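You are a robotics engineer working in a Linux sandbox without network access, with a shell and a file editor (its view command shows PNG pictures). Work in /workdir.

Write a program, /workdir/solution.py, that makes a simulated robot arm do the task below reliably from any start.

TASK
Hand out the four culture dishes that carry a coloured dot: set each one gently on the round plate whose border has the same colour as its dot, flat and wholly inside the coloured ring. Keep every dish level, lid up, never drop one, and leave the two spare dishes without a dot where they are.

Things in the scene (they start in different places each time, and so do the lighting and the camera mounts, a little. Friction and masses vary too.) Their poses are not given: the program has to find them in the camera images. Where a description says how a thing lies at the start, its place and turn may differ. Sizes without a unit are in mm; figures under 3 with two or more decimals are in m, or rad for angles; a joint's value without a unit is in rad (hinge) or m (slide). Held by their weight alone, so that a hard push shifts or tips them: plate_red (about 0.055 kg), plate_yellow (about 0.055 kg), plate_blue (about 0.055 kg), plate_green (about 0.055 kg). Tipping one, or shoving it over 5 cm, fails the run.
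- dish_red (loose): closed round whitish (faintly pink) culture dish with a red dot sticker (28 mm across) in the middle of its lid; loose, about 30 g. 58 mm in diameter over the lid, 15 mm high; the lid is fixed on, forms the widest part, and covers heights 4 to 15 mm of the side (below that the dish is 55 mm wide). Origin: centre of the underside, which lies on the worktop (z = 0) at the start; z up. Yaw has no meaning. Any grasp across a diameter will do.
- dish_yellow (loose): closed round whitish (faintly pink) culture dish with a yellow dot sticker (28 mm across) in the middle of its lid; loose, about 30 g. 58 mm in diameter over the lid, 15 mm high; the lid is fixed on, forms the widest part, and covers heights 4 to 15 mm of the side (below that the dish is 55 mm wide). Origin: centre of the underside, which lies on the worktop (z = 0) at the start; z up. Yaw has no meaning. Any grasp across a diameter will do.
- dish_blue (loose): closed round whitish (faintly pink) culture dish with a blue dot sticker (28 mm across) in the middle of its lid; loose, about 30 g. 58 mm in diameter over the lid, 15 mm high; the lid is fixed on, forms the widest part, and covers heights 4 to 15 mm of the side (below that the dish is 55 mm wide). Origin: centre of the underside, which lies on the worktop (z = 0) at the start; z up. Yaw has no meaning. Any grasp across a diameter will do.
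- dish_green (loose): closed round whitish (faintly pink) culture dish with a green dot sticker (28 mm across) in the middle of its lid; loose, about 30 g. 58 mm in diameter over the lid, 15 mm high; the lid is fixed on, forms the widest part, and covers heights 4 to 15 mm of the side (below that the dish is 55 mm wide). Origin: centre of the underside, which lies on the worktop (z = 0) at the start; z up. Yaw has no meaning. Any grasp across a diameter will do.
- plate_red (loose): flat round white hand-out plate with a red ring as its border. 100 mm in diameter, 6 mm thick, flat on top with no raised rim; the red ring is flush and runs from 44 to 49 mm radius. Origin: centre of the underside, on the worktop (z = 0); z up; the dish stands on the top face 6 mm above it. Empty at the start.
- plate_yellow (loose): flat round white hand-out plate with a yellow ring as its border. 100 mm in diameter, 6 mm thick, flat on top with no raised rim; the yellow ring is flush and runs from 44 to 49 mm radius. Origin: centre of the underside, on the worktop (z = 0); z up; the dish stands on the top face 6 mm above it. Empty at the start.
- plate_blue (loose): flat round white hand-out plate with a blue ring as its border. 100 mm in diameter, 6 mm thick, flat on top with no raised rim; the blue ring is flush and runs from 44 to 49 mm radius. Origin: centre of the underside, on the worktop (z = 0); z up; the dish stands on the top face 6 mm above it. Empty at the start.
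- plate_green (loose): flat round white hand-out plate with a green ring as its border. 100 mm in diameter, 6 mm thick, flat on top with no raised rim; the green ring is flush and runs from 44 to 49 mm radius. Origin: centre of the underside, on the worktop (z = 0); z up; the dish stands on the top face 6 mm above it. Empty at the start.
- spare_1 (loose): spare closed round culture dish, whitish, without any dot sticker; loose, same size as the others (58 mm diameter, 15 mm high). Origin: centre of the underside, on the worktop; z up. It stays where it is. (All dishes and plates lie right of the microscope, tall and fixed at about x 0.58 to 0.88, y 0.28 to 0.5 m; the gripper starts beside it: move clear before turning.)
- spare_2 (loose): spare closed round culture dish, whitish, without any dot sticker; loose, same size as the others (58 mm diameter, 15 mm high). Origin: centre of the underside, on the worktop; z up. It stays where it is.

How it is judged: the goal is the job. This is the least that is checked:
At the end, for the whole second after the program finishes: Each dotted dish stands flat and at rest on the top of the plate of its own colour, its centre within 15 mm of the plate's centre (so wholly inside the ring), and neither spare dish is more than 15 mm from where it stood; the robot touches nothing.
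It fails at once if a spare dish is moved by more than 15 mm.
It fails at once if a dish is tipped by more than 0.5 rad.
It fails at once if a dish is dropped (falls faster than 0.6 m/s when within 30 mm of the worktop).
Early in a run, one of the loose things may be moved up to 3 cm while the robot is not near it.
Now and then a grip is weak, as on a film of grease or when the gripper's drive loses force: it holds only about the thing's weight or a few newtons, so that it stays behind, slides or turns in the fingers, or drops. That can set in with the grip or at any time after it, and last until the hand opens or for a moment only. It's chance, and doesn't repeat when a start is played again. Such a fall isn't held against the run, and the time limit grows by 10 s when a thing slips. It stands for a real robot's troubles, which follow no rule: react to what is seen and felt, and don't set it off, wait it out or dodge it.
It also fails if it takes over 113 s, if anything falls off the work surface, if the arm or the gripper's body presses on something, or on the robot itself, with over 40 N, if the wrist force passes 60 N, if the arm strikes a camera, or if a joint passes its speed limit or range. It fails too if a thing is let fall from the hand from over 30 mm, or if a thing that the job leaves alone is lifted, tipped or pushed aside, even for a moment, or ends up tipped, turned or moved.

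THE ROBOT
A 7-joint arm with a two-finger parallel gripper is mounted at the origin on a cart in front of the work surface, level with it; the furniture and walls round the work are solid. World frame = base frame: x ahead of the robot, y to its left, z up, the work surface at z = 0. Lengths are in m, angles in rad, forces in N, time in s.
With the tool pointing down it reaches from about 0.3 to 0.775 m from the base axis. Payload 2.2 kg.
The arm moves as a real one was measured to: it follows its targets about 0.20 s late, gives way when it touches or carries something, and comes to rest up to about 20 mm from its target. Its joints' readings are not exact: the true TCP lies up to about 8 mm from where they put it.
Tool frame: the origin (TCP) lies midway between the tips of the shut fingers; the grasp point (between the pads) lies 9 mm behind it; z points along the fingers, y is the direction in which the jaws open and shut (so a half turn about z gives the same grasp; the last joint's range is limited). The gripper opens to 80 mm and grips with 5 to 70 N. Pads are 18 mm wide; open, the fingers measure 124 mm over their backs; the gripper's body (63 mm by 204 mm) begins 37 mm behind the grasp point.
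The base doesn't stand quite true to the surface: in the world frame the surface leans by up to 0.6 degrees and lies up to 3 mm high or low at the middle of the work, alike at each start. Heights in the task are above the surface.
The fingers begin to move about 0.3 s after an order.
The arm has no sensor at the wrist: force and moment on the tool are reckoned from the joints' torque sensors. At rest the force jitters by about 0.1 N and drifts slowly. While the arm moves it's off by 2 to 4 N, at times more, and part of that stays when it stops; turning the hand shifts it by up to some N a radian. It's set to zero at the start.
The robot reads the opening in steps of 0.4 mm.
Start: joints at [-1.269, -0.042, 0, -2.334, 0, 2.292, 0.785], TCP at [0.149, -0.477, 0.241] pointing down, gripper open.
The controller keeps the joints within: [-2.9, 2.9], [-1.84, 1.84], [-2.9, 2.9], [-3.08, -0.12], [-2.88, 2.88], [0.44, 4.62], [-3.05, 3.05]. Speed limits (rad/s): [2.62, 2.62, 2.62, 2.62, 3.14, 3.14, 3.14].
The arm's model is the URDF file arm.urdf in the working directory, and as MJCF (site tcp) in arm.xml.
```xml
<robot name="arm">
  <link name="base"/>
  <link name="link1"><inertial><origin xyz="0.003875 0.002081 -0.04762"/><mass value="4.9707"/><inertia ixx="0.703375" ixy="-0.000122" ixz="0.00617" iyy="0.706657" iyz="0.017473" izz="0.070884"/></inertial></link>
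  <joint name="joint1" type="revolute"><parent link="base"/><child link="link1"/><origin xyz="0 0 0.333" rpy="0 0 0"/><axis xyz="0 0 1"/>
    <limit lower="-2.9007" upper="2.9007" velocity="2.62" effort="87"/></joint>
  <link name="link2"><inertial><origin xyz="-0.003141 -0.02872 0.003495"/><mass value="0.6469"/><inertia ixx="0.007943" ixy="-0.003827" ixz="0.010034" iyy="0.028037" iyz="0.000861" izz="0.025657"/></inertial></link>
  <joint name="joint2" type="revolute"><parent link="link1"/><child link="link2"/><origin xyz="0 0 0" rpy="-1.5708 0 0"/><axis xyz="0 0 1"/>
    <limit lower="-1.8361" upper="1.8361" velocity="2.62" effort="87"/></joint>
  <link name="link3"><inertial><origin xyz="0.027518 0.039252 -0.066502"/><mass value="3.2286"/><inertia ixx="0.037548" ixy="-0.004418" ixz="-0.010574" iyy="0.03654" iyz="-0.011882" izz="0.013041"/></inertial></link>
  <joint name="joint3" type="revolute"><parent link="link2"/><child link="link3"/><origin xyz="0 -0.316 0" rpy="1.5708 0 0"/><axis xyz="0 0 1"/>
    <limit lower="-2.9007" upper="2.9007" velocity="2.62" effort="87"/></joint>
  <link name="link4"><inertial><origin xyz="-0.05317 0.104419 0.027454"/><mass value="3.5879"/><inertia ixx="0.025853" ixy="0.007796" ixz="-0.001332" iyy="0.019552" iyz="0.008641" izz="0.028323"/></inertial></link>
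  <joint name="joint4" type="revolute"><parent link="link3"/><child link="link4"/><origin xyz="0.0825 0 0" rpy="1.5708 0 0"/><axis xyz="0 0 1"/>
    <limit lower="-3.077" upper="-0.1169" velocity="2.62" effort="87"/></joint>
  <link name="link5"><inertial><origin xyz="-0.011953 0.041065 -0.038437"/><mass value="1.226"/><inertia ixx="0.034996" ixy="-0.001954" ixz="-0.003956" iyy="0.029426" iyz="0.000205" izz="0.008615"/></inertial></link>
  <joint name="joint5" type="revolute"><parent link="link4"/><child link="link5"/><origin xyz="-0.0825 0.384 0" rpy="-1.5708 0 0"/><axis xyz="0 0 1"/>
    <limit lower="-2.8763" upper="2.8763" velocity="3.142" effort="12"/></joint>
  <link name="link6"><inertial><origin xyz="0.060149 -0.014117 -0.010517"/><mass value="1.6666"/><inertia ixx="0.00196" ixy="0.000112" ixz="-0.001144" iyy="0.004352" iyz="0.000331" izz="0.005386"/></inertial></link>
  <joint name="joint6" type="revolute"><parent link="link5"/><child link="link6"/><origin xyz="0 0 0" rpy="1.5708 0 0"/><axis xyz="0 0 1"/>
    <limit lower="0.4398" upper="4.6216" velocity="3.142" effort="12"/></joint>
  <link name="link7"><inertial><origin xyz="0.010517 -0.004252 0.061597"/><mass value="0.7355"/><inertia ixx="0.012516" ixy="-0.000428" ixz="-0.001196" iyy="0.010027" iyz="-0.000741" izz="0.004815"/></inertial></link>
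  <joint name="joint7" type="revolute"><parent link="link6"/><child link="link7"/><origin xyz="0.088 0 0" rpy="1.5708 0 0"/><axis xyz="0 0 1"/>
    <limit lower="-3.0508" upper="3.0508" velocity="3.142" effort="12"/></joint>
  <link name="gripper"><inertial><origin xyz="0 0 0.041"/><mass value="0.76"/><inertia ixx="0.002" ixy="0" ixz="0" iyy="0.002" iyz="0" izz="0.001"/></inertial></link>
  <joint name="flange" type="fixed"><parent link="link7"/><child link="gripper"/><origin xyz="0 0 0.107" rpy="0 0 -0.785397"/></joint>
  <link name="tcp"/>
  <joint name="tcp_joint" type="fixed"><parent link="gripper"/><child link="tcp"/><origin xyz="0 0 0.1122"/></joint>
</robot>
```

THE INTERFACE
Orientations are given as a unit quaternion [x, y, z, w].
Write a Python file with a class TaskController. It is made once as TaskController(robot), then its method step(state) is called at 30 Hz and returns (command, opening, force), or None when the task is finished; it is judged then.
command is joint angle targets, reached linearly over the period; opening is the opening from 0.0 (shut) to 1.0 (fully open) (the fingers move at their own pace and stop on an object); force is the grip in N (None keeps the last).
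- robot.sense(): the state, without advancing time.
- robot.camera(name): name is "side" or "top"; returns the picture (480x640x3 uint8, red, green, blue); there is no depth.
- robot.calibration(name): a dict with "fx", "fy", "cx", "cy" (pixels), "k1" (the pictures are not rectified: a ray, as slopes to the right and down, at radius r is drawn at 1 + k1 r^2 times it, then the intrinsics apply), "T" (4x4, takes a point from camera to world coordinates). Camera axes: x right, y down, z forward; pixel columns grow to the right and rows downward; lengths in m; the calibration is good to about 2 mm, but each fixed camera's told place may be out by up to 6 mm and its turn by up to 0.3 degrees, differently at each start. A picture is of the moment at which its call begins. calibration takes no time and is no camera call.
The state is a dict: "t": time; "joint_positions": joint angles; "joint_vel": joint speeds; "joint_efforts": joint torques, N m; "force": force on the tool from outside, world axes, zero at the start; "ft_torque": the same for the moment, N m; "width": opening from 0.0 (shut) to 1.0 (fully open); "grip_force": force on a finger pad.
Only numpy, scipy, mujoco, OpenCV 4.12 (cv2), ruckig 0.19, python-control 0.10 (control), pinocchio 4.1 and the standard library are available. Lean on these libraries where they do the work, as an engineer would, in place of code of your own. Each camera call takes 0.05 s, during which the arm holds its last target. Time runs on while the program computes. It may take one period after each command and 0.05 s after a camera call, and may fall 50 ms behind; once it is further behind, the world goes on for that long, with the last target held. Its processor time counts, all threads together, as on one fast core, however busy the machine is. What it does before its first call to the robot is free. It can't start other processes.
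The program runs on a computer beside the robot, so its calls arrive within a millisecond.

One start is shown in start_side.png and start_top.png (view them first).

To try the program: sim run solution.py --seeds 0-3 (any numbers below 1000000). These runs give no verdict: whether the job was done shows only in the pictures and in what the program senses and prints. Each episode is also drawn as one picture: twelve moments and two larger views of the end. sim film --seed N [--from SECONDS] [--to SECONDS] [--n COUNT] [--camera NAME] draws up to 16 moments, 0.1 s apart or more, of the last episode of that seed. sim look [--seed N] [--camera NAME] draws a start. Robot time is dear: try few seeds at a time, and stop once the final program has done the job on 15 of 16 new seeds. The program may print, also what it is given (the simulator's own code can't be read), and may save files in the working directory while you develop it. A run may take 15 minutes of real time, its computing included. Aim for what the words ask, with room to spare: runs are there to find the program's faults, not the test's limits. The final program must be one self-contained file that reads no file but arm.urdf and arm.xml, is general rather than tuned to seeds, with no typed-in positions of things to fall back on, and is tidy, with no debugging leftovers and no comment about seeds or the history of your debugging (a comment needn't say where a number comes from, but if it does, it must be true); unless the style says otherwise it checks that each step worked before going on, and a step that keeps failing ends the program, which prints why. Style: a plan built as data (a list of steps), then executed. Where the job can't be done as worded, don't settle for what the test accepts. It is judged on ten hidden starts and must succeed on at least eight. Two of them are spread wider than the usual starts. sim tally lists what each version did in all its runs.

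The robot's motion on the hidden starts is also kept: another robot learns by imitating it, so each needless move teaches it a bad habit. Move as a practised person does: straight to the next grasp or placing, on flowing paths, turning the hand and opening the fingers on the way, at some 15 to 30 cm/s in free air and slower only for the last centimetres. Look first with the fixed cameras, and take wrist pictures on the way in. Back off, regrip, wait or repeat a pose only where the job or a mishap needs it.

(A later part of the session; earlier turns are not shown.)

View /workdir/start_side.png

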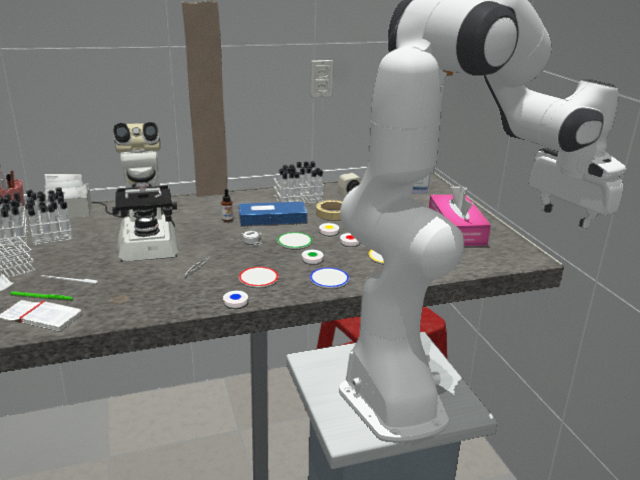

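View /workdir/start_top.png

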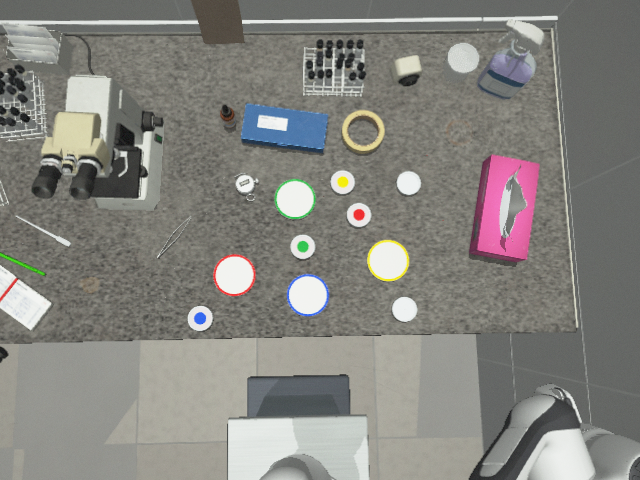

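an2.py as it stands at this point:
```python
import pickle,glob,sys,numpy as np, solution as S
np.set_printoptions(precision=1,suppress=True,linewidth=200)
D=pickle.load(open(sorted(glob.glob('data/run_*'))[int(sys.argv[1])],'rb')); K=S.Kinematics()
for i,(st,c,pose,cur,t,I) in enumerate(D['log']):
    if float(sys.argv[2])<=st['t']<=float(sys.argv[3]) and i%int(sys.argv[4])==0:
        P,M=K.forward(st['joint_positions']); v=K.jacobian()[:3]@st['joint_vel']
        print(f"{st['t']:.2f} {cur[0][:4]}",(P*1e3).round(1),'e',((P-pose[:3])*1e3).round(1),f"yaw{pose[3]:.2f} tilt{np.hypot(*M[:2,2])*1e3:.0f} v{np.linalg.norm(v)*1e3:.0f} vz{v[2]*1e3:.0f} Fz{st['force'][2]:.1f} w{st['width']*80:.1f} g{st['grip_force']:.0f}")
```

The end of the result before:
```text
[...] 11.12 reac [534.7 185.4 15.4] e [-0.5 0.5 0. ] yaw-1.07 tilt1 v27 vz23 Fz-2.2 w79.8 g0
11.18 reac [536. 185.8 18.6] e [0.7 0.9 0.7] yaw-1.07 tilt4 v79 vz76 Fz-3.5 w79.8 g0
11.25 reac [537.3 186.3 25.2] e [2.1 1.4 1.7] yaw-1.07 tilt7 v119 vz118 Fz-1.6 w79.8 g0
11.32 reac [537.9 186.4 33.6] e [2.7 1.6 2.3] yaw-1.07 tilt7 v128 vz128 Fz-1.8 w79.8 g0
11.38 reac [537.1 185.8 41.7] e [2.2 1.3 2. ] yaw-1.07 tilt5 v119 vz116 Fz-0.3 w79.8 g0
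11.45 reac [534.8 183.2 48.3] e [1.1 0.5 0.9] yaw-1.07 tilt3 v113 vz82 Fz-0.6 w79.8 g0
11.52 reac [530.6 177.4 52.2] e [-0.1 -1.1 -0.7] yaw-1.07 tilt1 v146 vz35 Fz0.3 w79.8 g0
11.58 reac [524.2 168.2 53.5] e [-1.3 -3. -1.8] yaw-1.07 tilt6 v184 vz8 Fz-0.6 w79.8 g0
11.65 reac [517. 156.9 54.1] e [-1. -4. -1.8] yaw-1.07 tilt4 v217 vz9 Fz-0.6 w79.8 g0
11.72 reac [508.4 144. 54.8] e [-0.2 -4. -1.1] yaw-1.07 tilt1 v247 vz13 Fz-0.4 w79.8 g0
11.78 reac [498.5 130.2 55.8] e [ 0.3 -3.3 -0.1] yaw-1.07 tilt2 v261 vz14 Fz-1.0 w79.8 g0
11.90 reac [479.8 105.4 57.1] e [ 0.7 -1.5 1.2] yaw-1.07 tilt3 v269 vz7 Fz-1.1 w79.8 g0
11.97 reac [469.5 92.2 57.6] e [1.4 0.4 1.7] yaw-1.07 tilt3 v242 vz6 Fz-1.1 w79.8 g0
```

View /workdir/pics/film_5_0.png

```bash
cd /workdir; python an2.py -1 12 24 2 | sed 's/  */ /g' | awk 'NR%1==0' | sed -n '10,125p'; cat > an3.py <<'E'
import pickle,glob,sys,numpy as np, solution as S
np.set_printoptions(precision=1,suppress=True,linewidth=200)
for f in sorted(glob.glob('data/run_*'))[int(sys.argv[1]):]:
    D=pickle.load(open(f,'rb')); print(f)
    print([((p*1e3).round().tolist(),(o*1e3).round(1).tolist()) for p,o in D['caps']])
    L=D['log']; F=D['final']
    for i,c in enumerate(S.HUES):
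        g=[l for l in L if l[3]==('grasp',c)]; r=[l for l in L if l[3]==('release',c)]
        if g and r: print(c,'yaw',round(g[-1][2][3],2),round(r[-1][2][3],2),'off',(F[i]-F[i+4])*1e3,'at',F[i]*1e3,'w',g[-1][0]['width']*80)
E
python an3.py -1
```

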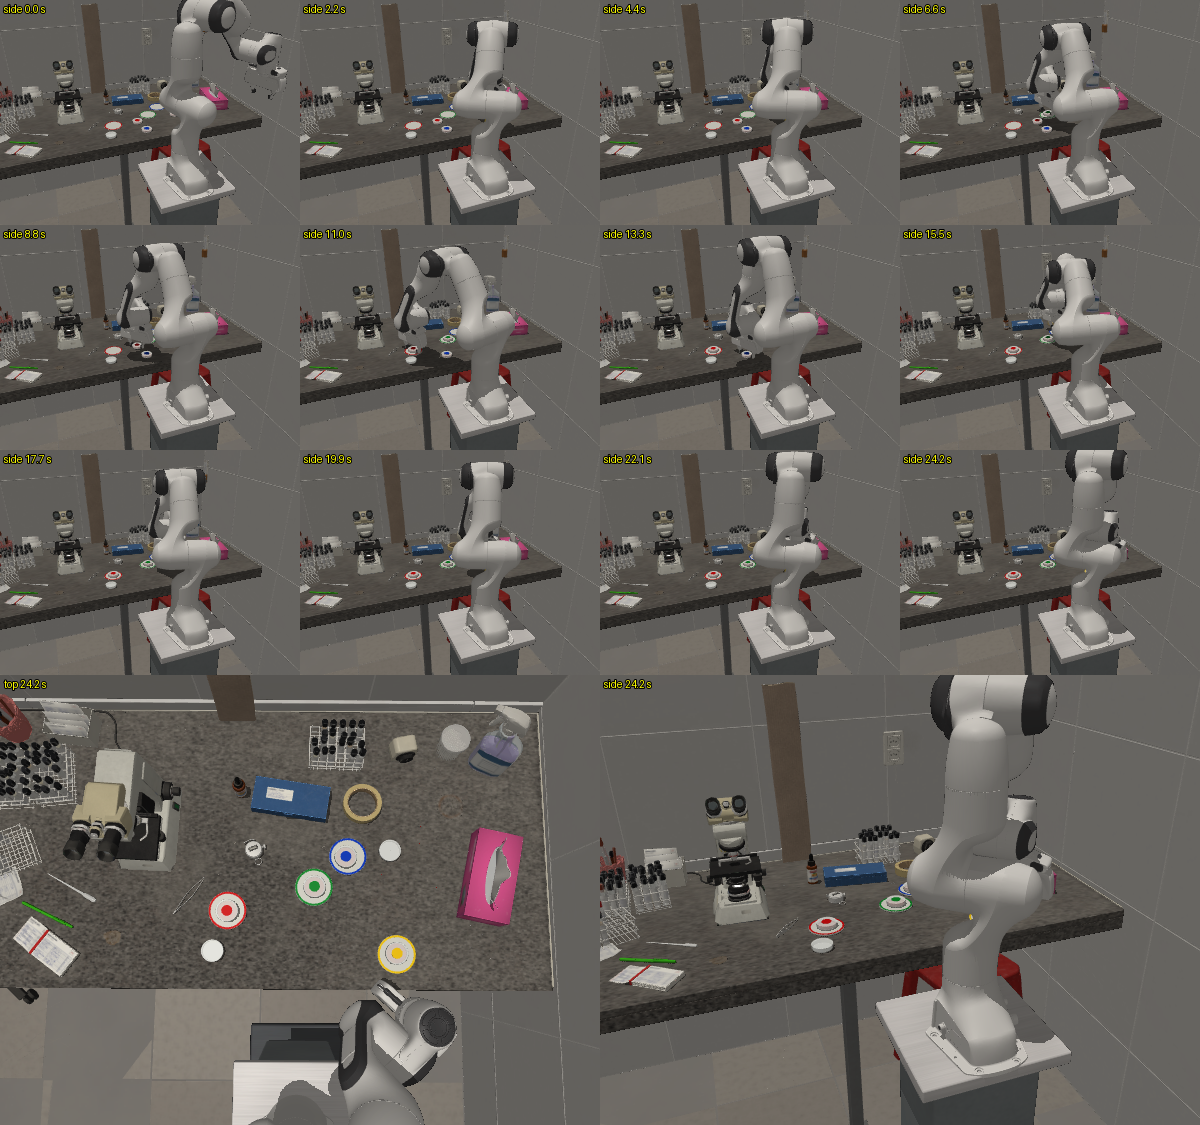

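```text
12.63 reac [421.5 24. 12.2] e [ 1. -1.6 1.3] yaw-1.08 tilt1 v35 vz-35 Fz-0.3 w79.8 g0
12.70 reac [421.5 24. 10. ] e [ 1.1 -1.6 0.6] yaw-1.08 tilt1 v36 vz-35 Fz0.0 w79.8 g0
12.77 reac [421.3 23.9 7.7] e [ 0.8 -1.6 -0.1] yaw-1.08 tilt1 v33 vz-33 Fz-0.3 w79.8 g0
12.83 reac [421.1 23.9 5.6] e [ 0.6 -1.6 -0.7] yaw-1.08 tilt2 v30 vz-30 Fz0.3 w79.8 g0
12.90 gras [421.1 23.9 4. ] e [ 0.6 -1.6 0. ] yaw-1.08 tilt1 v3 vz-0 Fz25.6 w79.8 g14
13.02 gras [421.1 23.9 4.2] e [ 0.6 -1.6 0.1] yaw-1.08 tilt1 v5 vz3 Fz0.2 w79.8 g0
13.08 gras [421.3 23.9 4.4] e [ 0.8 -1.6 -0.5] yaw-1.08 tilt1 v10 vz8 Fz0.1 w79.8 g0
13.15 gras [421.7 24. 5.3] e [ 1.3 -1.6 -1. ] yaw-1.08 tilt1 v15 vz14 Fz-0.6 w79.8 g0
13.22 gras [421.9 24. 5.9] e [ 1.5 -1.5 -1. ] yaw-1.08 tilt1 v8 vz8 Fz-0.8 w79.4 g0
13.28 gras [422.1 24. 6.5] e [ 1.7 -1.5 -0.5] yaw-1.08 tilt2 v10 vz10 Fz-1.3 w75.2 g0
13.35 gras [422.2 24. 7.2] e [ 1.8 -1.5 0.2] yaw-1.08 tilt2 v10 vz10 Fz-0.5 w69.4 g0
13.42 gras [422.2 24. 7.8] e [ 1.7 -1.5 0.8] yaw-1.08 tilt3 v8 vz8 Fz-0.7 w62.9 g0
13.48 gras [422. 24. 8.2] e [ 1.6 -1.5 1.1] yaw-1.08 tilt3 v5 vz3 Fz-1.2 w57.5 g15
13.55 carr [421.6 24. 8.2] e [ 1.2 -1.5 1.2] yaw-1.08 tilt2 v9 vz-3 Fz-1.4 w57.5 g15
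13.62 carr [421.3 24.1 8.1] e [ 0.8 -1.4 1.1] yaw-1.08 tilt2 v3 vz0 Fz-0.9 w57.5 g15
13.68 carr [421.3 24.2 8.3] e [ 0.8 -1.3 1.2] yaw-1.08 tilt2 v9 vz9 Fz-1.7 w57.5 g15
13.75 carr [421.4 24.3 9.8] e [ 0.9 -1.2 1.3] yaw-1.08 tilt3 v40 vz40 Fz-2.8 w57.5 g15
13.82 carr [421.7 24.4 14.1] e [ 1.2 -1.1 1.5] yaw-1.08 tilt5 v87 vz87 Fz-3.1 w57.5 g15
13.88 carr [421.7 24.5 21.1] e [ 1.2 -1. 1.3] yaw-1.08 tilt5 v120 vz120 Fz-1.9 w57.5 g15
13.95 carr [421.2 24.5 29.6] e [ 0.8 -1. 0.7] yaw-1.08 tilt4 v133 vz133 Fz-0.9 w57.5 g15
14.02 carr [420.8 24.5 38.3] e [ 0.2 -1. -0.1] yaw-1.08 tilt2 v127 vz127 Fz-2.8 w57.5 g15
14.08 carr [421.2 24.5 45.9] e [-0.3 -0.4 -1. ] yaw-1.08 tilt0 v102 vz101 Fz-0.1 w57.5 g15
14.15 carr [423.1 23.7 51.1] e [-1.3 0.5 -1.6] yaw-1.08 tilt2 v79 vz56 Fz-1.1 w57.5 g15
14.22 carr [428.7 21.1 54.1] e [-1.4 1.3 -1.3] yaw-1.08 tilt3 v133 vz38 Fz-0.8 w57.5 g15
14.28 carr [438.3 16.3 55.9] e [-0.6 1.8 -0.1] yaw-1.08 tilt3 v195 vz19 Fz-0.5 w57.5 g15
14.35 carr [451.3 9.3 56.8] e [0.5 1.9 0.8] yaw-1.07 tilt2 v244 vz7 Fz-1.1 w57.5 g15
14.42 carr [466.1 0.6 56.9] e [1.1 1.8 0.9] yaw-1.07 tilt2 v269 vz-4 Fz-0.7 w57.5 g15
14.48 carr [481.5 -9. 56.4] e [0.9 1.6 0.4] yaw-1.07 tilt2 v274 vz-13 Fz-0.0 w57.5 g15
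14.55 carr [496.9 -18.7 55.5] e [ 0.3 1.4 -0.5] yaw-1.07 tilt3 v273 vz-15 Fz-1.1 w57.5 g15
14.62 carr [512.4 -28.4 54.5] e [-0.3 1.4 -1.5] yaw-1.07 tilt4 v275 vz-13 Fz-1.6 w57.5 g15
14.68 carr [528.1 -38. 53.9] e [-0.6 1.4 -2.1] yaw-1.07 tilt4 v276 vz-9 Fz-1.9 w57.5 g15
14.75 carr [544. -47.4 53.5] e [-0.7 1.6 -2.5] yaw-1.07 tilt4 v278 vz-3 Fz-2.1 w57.5 g15
14.82 carr [560. -56.8 53.4] e [-12.7 8.9 -2.6] yaw-1.07 tilt4 v279 vz-1 Fz-2.3 w57.5 g15
14.98 carr [598. -79.5 53.1] e [-2.7 3. -2.9] yaw-1.07 tilt3 v251 vz-5 Fz-1.5 w57.5 g15
15.05 carr [612.1 -88. 52.8] e [-4.6 4.2 -3.2] yaw-1.07 tilt3 v245 vz-4 Fz-0.2 w57.5 g15
15.12 carr [627.5 -96.8 53. ] e [-5. 4.9 -3. ] yaw-1.07 tilt4 v281 vz11 Fz-1.5 w57.5 g15
15.18 carr [ 643.3 -105.8 53.8] e [-3.7 4.6 -2.2] yaw-1.07 tilt4 v259 vz8 Fz-0.2 w57.5 g15
15.25 carr [ 656.5 -113.8 53.5] e [-2.8 4. -2. ] yaw-1.06 tilt3 v205 vz-23 Fz-0.3 w57.5 g15
15.32 carr [ 666. -120.1 50.2] e [-2.7 3.3 -2.7] yaw-1.06 tilt4 v157 vz-77 Fz0.7 w57.5 g15
15.38 carr [ 672. -124.4 43.9] e [-2.9 2.7 -3.6] yaw-1.06 tilt5 v139 vz-110 Fz-0.2 w57.5 g15
15.45 carr [ 675.2 -126.8 36.3] e [-3. 2.3 -3.9] yaw-1.06 tilt6 v122 vz-117 Fz-0.4 w57.5 g15
15.52 carr [ 676.8 -128. 29.3] e [-2.7 1.9 -3.3] yaw-1.06 tilt6 v97 vz-94 Fz-1.0 w57.5 g15
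15.58 carr [ 678.1 -128.6 24.1] e [-1.5 1.3 -1.9] yaw-1.06 tilt3 v60 vz-56 Fz-1.7 w57.5 g15
15.65 carr [ 679. -128.9 21.5] e [-0.6 1. -0.5] yaw-1.06 tilt1 v26 vz-23 Fz-1.8 w57.5 g15
15.72 carr [ 679.3 -129.1 19.9] e [-0.3 0.8 0. ] yaw-1.06 tilt1 v22 vz-22 Fz0.0 w57.5 g15
15.78 carr [ 678.9 -129.1 18. ] e [-0.7 0.9 -0.4] yaw-1.06 tilt1 v35 vz-34 Fz-1.1 w57.5 g15
15.85 carr [ 678.4 -129. 15.6] e [-1.2 1. -1.3] yaw-1.06 tilt2 v40 vz-39 Fz0.1 w57.5 g15
15.92 carr [ 678.1 -128.9 13.3] e [-1.5 1. -2.2] yaw-1.06 tilt3 v26 vz-25 Fz5.2 w57.5 g15
15.98 carr [ 678.6 -129.1 13.1] e [-1. 0.8 -0.9] yaw-1.06 tilt2 v7 vz1 Fz0.5 w57.5 g15
16.05 rele [ 679. -129.2 13. ] e [-0.7 0.7 0. ] yaw-1.06 tilt1 v6 vz1 Fz3.0 w57.5 g15
16.17 rele [ 679.4 -129.3 13.1] e [-0.2 0.6 0. ] yaw-1.06 tilt1 v3 vz-2 Fz1.6 w57.5 g15
16.23 rele [ 679.4 -129.4 13.1] e [-0.2 0.6 0.1] yaw-1.06 tilt1 v2 vz2 Fz1.9 w57.5 g15
16.30 rele [ 679.4 -129.4 13.1] e [-0.2 0.6 0. ] yaw-1.06 tilt1 v0 vz0 Fz1.8 w57.5 g15
16.37 rele [ 679.4 -129.4 13.1] e [-0.2 0.6 0. ] yaw-1.06 tilt1 v3 vz-2 Fz0.3 w57.8 g1
16.43 rele [ 679.4 -129.3 13.1] e [-0.2 0.6 0. ] yaw-1.06 tilt1 v3 vz2 Fz-0.4 w62.5 g0
16.50 rele [ 679.4 -129.3 13. ] e [-0.2 0.6 0. ] yaw-1.06 tilt1 v2 vz-0 Fz-1.2 w68.2 g0
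16.57 reac [ 679.4 -129.4 13. ] e [-0.3 0.6 0. ] yaw-1.06 tilt1 v4 vz-3 Fz-1.1 w74.8 g0
16.63 reac [ 679.4 -129.4 13.1] e [-0.2 0.6 0.1] yaw-1.06 tilt1 v1 vz-1 Fz-0.8 w78.7 g0
16.70 reac [ 679.6 -129.4 13.5] e [ 0. 0.5 -0.1] yaw-1.06 tilt1 v19 vz17 Fz-1.8 w79.8 g0
16.77 reac [ 680.9 -129.6 16.7] e [1.3 0.3 0.5] yaw-1.06 tilt4 v80 vz77 Fz-3.3 w79.8 g0
16.83 reac [ 682.3 -129.9 23.4] e [2.7 0. 1.6] yaw-1.06 tilt7 v124 vz123 Fz-0.9 w79.8 g0
16.90 reac [ 683. -130. 31.9] e [ 3.4 -0.1 2.2] yaw-1.06 tilt7 v129 vz129 Fz-1.7 w79.8 g0
16.97 reac [ 682.3 -129.9 40.1] e [3.1 0.1 1.8] yaw-1.06 tilt5 v117 vz115 Fz-0.3 w79.8 g0
17.03 reac [ 679.6 -130.1 46.6] e [2.2 0.6 0.4] yaw-1.06 tilt3 v100 vz81 Fz1.1 w79.8 g0
17.10 reac [ 673.7 -131.6 50.3] e [ 0.5 0.7 -1.6] yaw-1.05 tilt2 v130 vz30 Fz-1.4 w79.8 g0
17.17 reac [ 665.2 -134.8 51.6] e [-0.7 0.1 -3. ] yaw-1.03 tilt6 v152 vz7 Fz-0.8 w79.8 g0
17.23 reac [ 655. -139.6 52. ] e [ 9. 2.6 -3.2] yaw-0.98 tilt3 v188 vz8 Fz-0.6 w79.8 g0
17.35 reac [ 632.6 -149.1 54.1] e [ 1.1 -1.6 -1.1] yaw-0.94 tilt1 v216 vz27 Fz0.1 w79.8 g0
17.42 reac [ 619.1 -154.1 55.7] e [ 3.2 -0.8 0.5] yaw-0.90 tilt2 v225 vz22 Fz-1.0 w79.8 g0
17.48 reac [ 604.3 -158.8 56.5] e [3.8 0.1 1.4] yaw-0.86 tilt3 v240 vz2 Fz-0.4 w79.8 g0
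17.55 reac [ 589.3 -163.3 55.6] e [3.2 0.8 1. ] yaw-0.83 tilt2 v231 vz-34 Fz0.1 w79.8 g0
17.62 reac [ 575.7 -167.3 51.7] e [ 1.9 1.4 -0.4] yaw-0.80 tilt1 v211 vz-86 Fz0.6 w79.8 g0
17.68 reac [ 565.2 -170.5 44.6] e [ 0.7 1.6 -1.7] yaw-0.77 tilt3 v187 vz-120 Fz-0.3 w79.8 g0
17.75 reac [ 557.9 -172.9 36.4] e [-0.4 1.5 -1.9] yaw-0.76 tilt4 v153 vz-128 Fz0.3 w79.8 g0
17.82 reac [ 554.5 -174.5 27.9] e [-0.5 1.1 -1.4] yaw-0.75 tilt4 v130 vz-126 Fz-0.2 w79.8 g0
17.88 reac [ 553.2 -175.4 20.2] e [-0.6 0.6 -0.6] yaw-0.75 tilt2 v105 vz-103 Fz-1.3 w79.8 g0
17.95 reac [ 552.9 -175.8 14.8] e [-0.7 0.2 0.4] yaw-0.75 tilt0 v58 vz-57 Fz0.1 w79.8 g0
18.02 reac [ 553.5 -176.2 12. ] e [-0.2 -0.2 1.3] yaw-0.75 tilt2 v30 vz-28 Fz0.1 w79.8 g0
18.08 reac [ 553.8 -176.4 10.2] e [ 0.2 -0.3 1.3] yaw-0.75 tilt1 v30 vz-30 Fz0.8 w79.8 g0
18.15 reac [ 553.8 -176.4 8. ] e [ 0.1 -0.3 0.7] yaw-0.75 tilt0 v37 vz-37 Fz-0.3 w79.8 g0
18.22 reac [ 553.5 -176.3 5.6] e [-0.1 -0.3 -0.3] yaw-0.75 tilt1 v37 vz-37 Fz-0.5 w79.8 g0
18.28 reac [ 553.3 -176.3 3.3] e [-0.3 -0.2 -1.2] yaw-0.75 tilt2 v34 vz-34 Fz-0.8 w79.8 g0
18.35 gras [ 553.8 -176.5 3. ] e [ 0.2 -0.4 0.4] yaw-0.75 tilt0 v14 vz2 Fz-0.5 w79.8 g0
18.47 gras [ 554.4 -176.7 3.1] e [ 0.7 -0.6 0.2] yaw-0.75 tilt1 v3 vz2 Fz0.8 w79.8 g0
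18.53 gras [ 554.6 -176.6 3.4] e [ 1. -0.5 -0.7] yaw-0.75 tilt2 v13 vz12 Fz1.1 w79.8 g0
18.60 gras [ 554.8 -176.6 4.1] e [ 1.1 -0.5 -1.3] yaw-0.75 tilt2 v5 vz5 Fz-0.1 w79.8 g0
18.67 gras [ 554.8 -176.5 4.3] e [ 1.2 -0.5 -1.2] yaw-0.75 tilt1 v5 vz5 Fz-1.3 w77.9 g0
18.73 gras [ 555. -176.6 4.9] e [ 1.4 -0.5 -0.6] yaw-0.75 tilt2 v11 vz11 Fz-1.8 w72.5 g0
18.80 gras [ 555.2 -176.6 5.7] e [ 1.6 -0.6 0.1] yaw-0.75 tilt2 v13 vz12 Fz-1.1 w65.9 g0
18.87 gras [ 555.4 -176.7 6.4] e [ 1.8 -0.6 0.8] yaw-0.75 tilt2 v9 vz9 Fz-0.9 w59.4 g0
18.93 gras [ 555.4 -176.7 6.7] e [ 1.8 -0.6 1.1] yaw-0.75 tilt2 v2 vz1 Fz-1.4 w57.5 g15
19.00 carr [ 555.3 -176.6 6.7] e [ 1.7 -0.5 1.1] yaw-0.75 tilt2 v5 vz-2 Fz-1.6 w57.5 g15
19.07 carr [ 555. -176.5 6.5] e [ 1.4 -0.4 0.9] yaw-0.75 tilt1 v2 vz1 Fz-1.2 w57.5 g15
19.13 carr [ 555.1 -176.6 7.3] e [ 1.5 -0.5 1.1] yaw-0.75 tilt2 v25 vz24 Fz-2.8 w57.5 g15
19.20 carr [ 555.4 -176.7 10.3] e [ 1.8 -0.6 1.6] yaw-0.75 tilt4 v69 vz68 Fz-2.4 w57.5 g15
19.27 carr [ 555.7 -176.7 16.4] e [ 2.1 -0.7 2. ] yaw-0.75 tilt5 v114 vz114 Fz-3.0 w57.5 g15
19.33 carr [ 555.5 -176.7 24.7] e [ 1.9 -0.6 1.9] yaw-0.75 tilt5 v131 vz131 Fz-1.9 w57.5 g15
19.40 carr [ 554.8 -176.5 33.4] e [ 1.1 -0.4 1.1] yaw-0.75 tilt3 v128 vz127 Fz-1.5 w57.5 g15
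19.47 carr [ 553.4 -176.1 41.2] e [ 0.1 0.2 -0.2] yaw-0.75 tilt1 v109 vz105 Fz-0.6 w57.5 g15
19.53 carr [ 550.5 -176.4 46.9] e [-0.9 1. -1.8] yaw-0.75 tilt2 v89 vz64 Fz0.5 w57.5 g15
19.60 carr [ 545.2 -178.7 49.9] e [-2.1 1.2 -3.1] yaw-0.75 tilt5 v120 vz24 Fz-1.1 w57.5 g15
19.67 carr [ 536.9 -183.4 51. ] e [-3.1 0.9 -3.4] yaw-0.74 tilt8 v161 vz13 Fz-0.6 w57.5 g15
19.73 carr [ 527. -190.4 52. ] e [-2.7 0.2 -2.6] yaw-0.74 tilt5 v207 vz16 Fz-1.0 w57.5 g15
19.85 carr [ 503.8 -205.7 54. ] e [-1.5 -0.4 -0.6] yaw-0.74 tilt0 v260 vz16 Fz-1.0 w57.5 g15
19.92 carr [ 489.7 -214.1 55. ] e [0.2 0.7 0.4] yaw-0.73 tilt0 v239 vz15 Fz-0.8 w57.5 g15
19.98 carr [ 475.2 -222.4 55.5] e [1.5 2. 0.9] yaw-0.73 tilt1 v256 vz3 Fz-0.1 w57.5 g15
20.05 carr [ 460.5 -230.7 55.4] e [1.6 2.7 0.8] yaw-0.73 tilt1 v249 vz-7 Fz-0.7 w57.5 g15
20.12 carr [ 447. -238.3 54. ] e [0.9 2.8 0. ] yaw-0.72 tilt1 v215 vz-34 Fz-0.8 w57.5 g15
20.18 carr [ 435.9 -244.4 50.4] e [-0.3 2.6 -1. ] yaw-0.72 tilt4 v181 vz-71 Fz-0.7 w57.5 g15
20.25 carr [ 427.8 -248.7 44.9] e [-1.6 2.5 -1.2] yaw-0.72 tilt6 v143 vz-97 Fz-0.4 w57.5 g15
20.32 carr [ 423.6 -251.5 37.8] e [-2. 1.9 -1. ] yaw-0.72 tilt7 v124 vz-113 Fz0.3 w57.5 g15
20.38 carr [ 421.6 -252.7 30.5] e [-2.5 1.6 -0.8] yaw-0.72 tilt5 v106 vz-104 Fz-1.2 w57.5 g15
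20.45 carr [ 421.3 -253.2 24.7] e [-2.6 1.3 -0.3] yaw-0.72 tilt3 v70 vz-69 Fz-2.4 w57.5 g15
20.52 carr [ 422.1 -253.8 21.5] e [-1.7 0.7 0.4] yaw-0.72 tilt1 v37 vz-31 Fz-0.7 w57.5 g15
20.58 carr [ 422.9 -254.3 19.6] e [-0.9 0.2 0.6] yaw-0.72 tilt0 v28 vz-25 Fz0.0 w57.5 g15
20.65 carr [ 423.4 -254.5 17.8] e [-0.5 -0. 0.2] yaw-0.72 tilt1 v30 vz-30 Fz-0.8 w57.5 g15
data/run_1799214632.74.pkl
[([431.0, -348.0], [0.5, -3.3]), ([539.0, -295.0], [0.7, -2.2]), ([565.0, -181.0], [2.7, -2.8]), ([570.0, -159.0], [2.6, -2.4]), ([597.0, -40.0], [3.1, -1.7]), ([593.0, -33.0], [3.3, -1.7]), ([531.0, 46.0], [3.2, -0.7]), ([530.0, 77.0], [3.5, -0.6]), ([534.0, 185.0], [4.2, 0.1]), ([493.0, 123.0], [3.5, 0.1]), ([421.0, 24.0], [1.7, -0.4]), ([560.0, -57.0], [3.0, -1.7]), ([580.0, -69.0], [3.3, -2.0]), ([679.0, -129.0], [3.7, -3.0]), ([655.0, -140.0], [3.1, -2.7]), ([554.0, -176.0], [1.8, -2.3]), ([521.0, -195.0], [1.6, -2.2]), ([424.0, -255.0], [0.4, -2.2]), ([285.0, -255.0], [-1.1, -1.7])]
red yaw -0.88 -1.07 off [-1.4 -0.2] at [536.5 183.5] w 57.45291925465839
yellow yaw -0.75 -0.72 off [2.5 1.8] at [ 427.4 -254.5] w 57.45291925465839
green yaw -1.21 -1.21 off [-0.2 -1. ] at [599.9 -43.6] w 57.45291925465839
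blue yaw -1.08 -1.06 off [-2.9  6.2] at [ 679.5 -125.8] w 57.45291925465839
```

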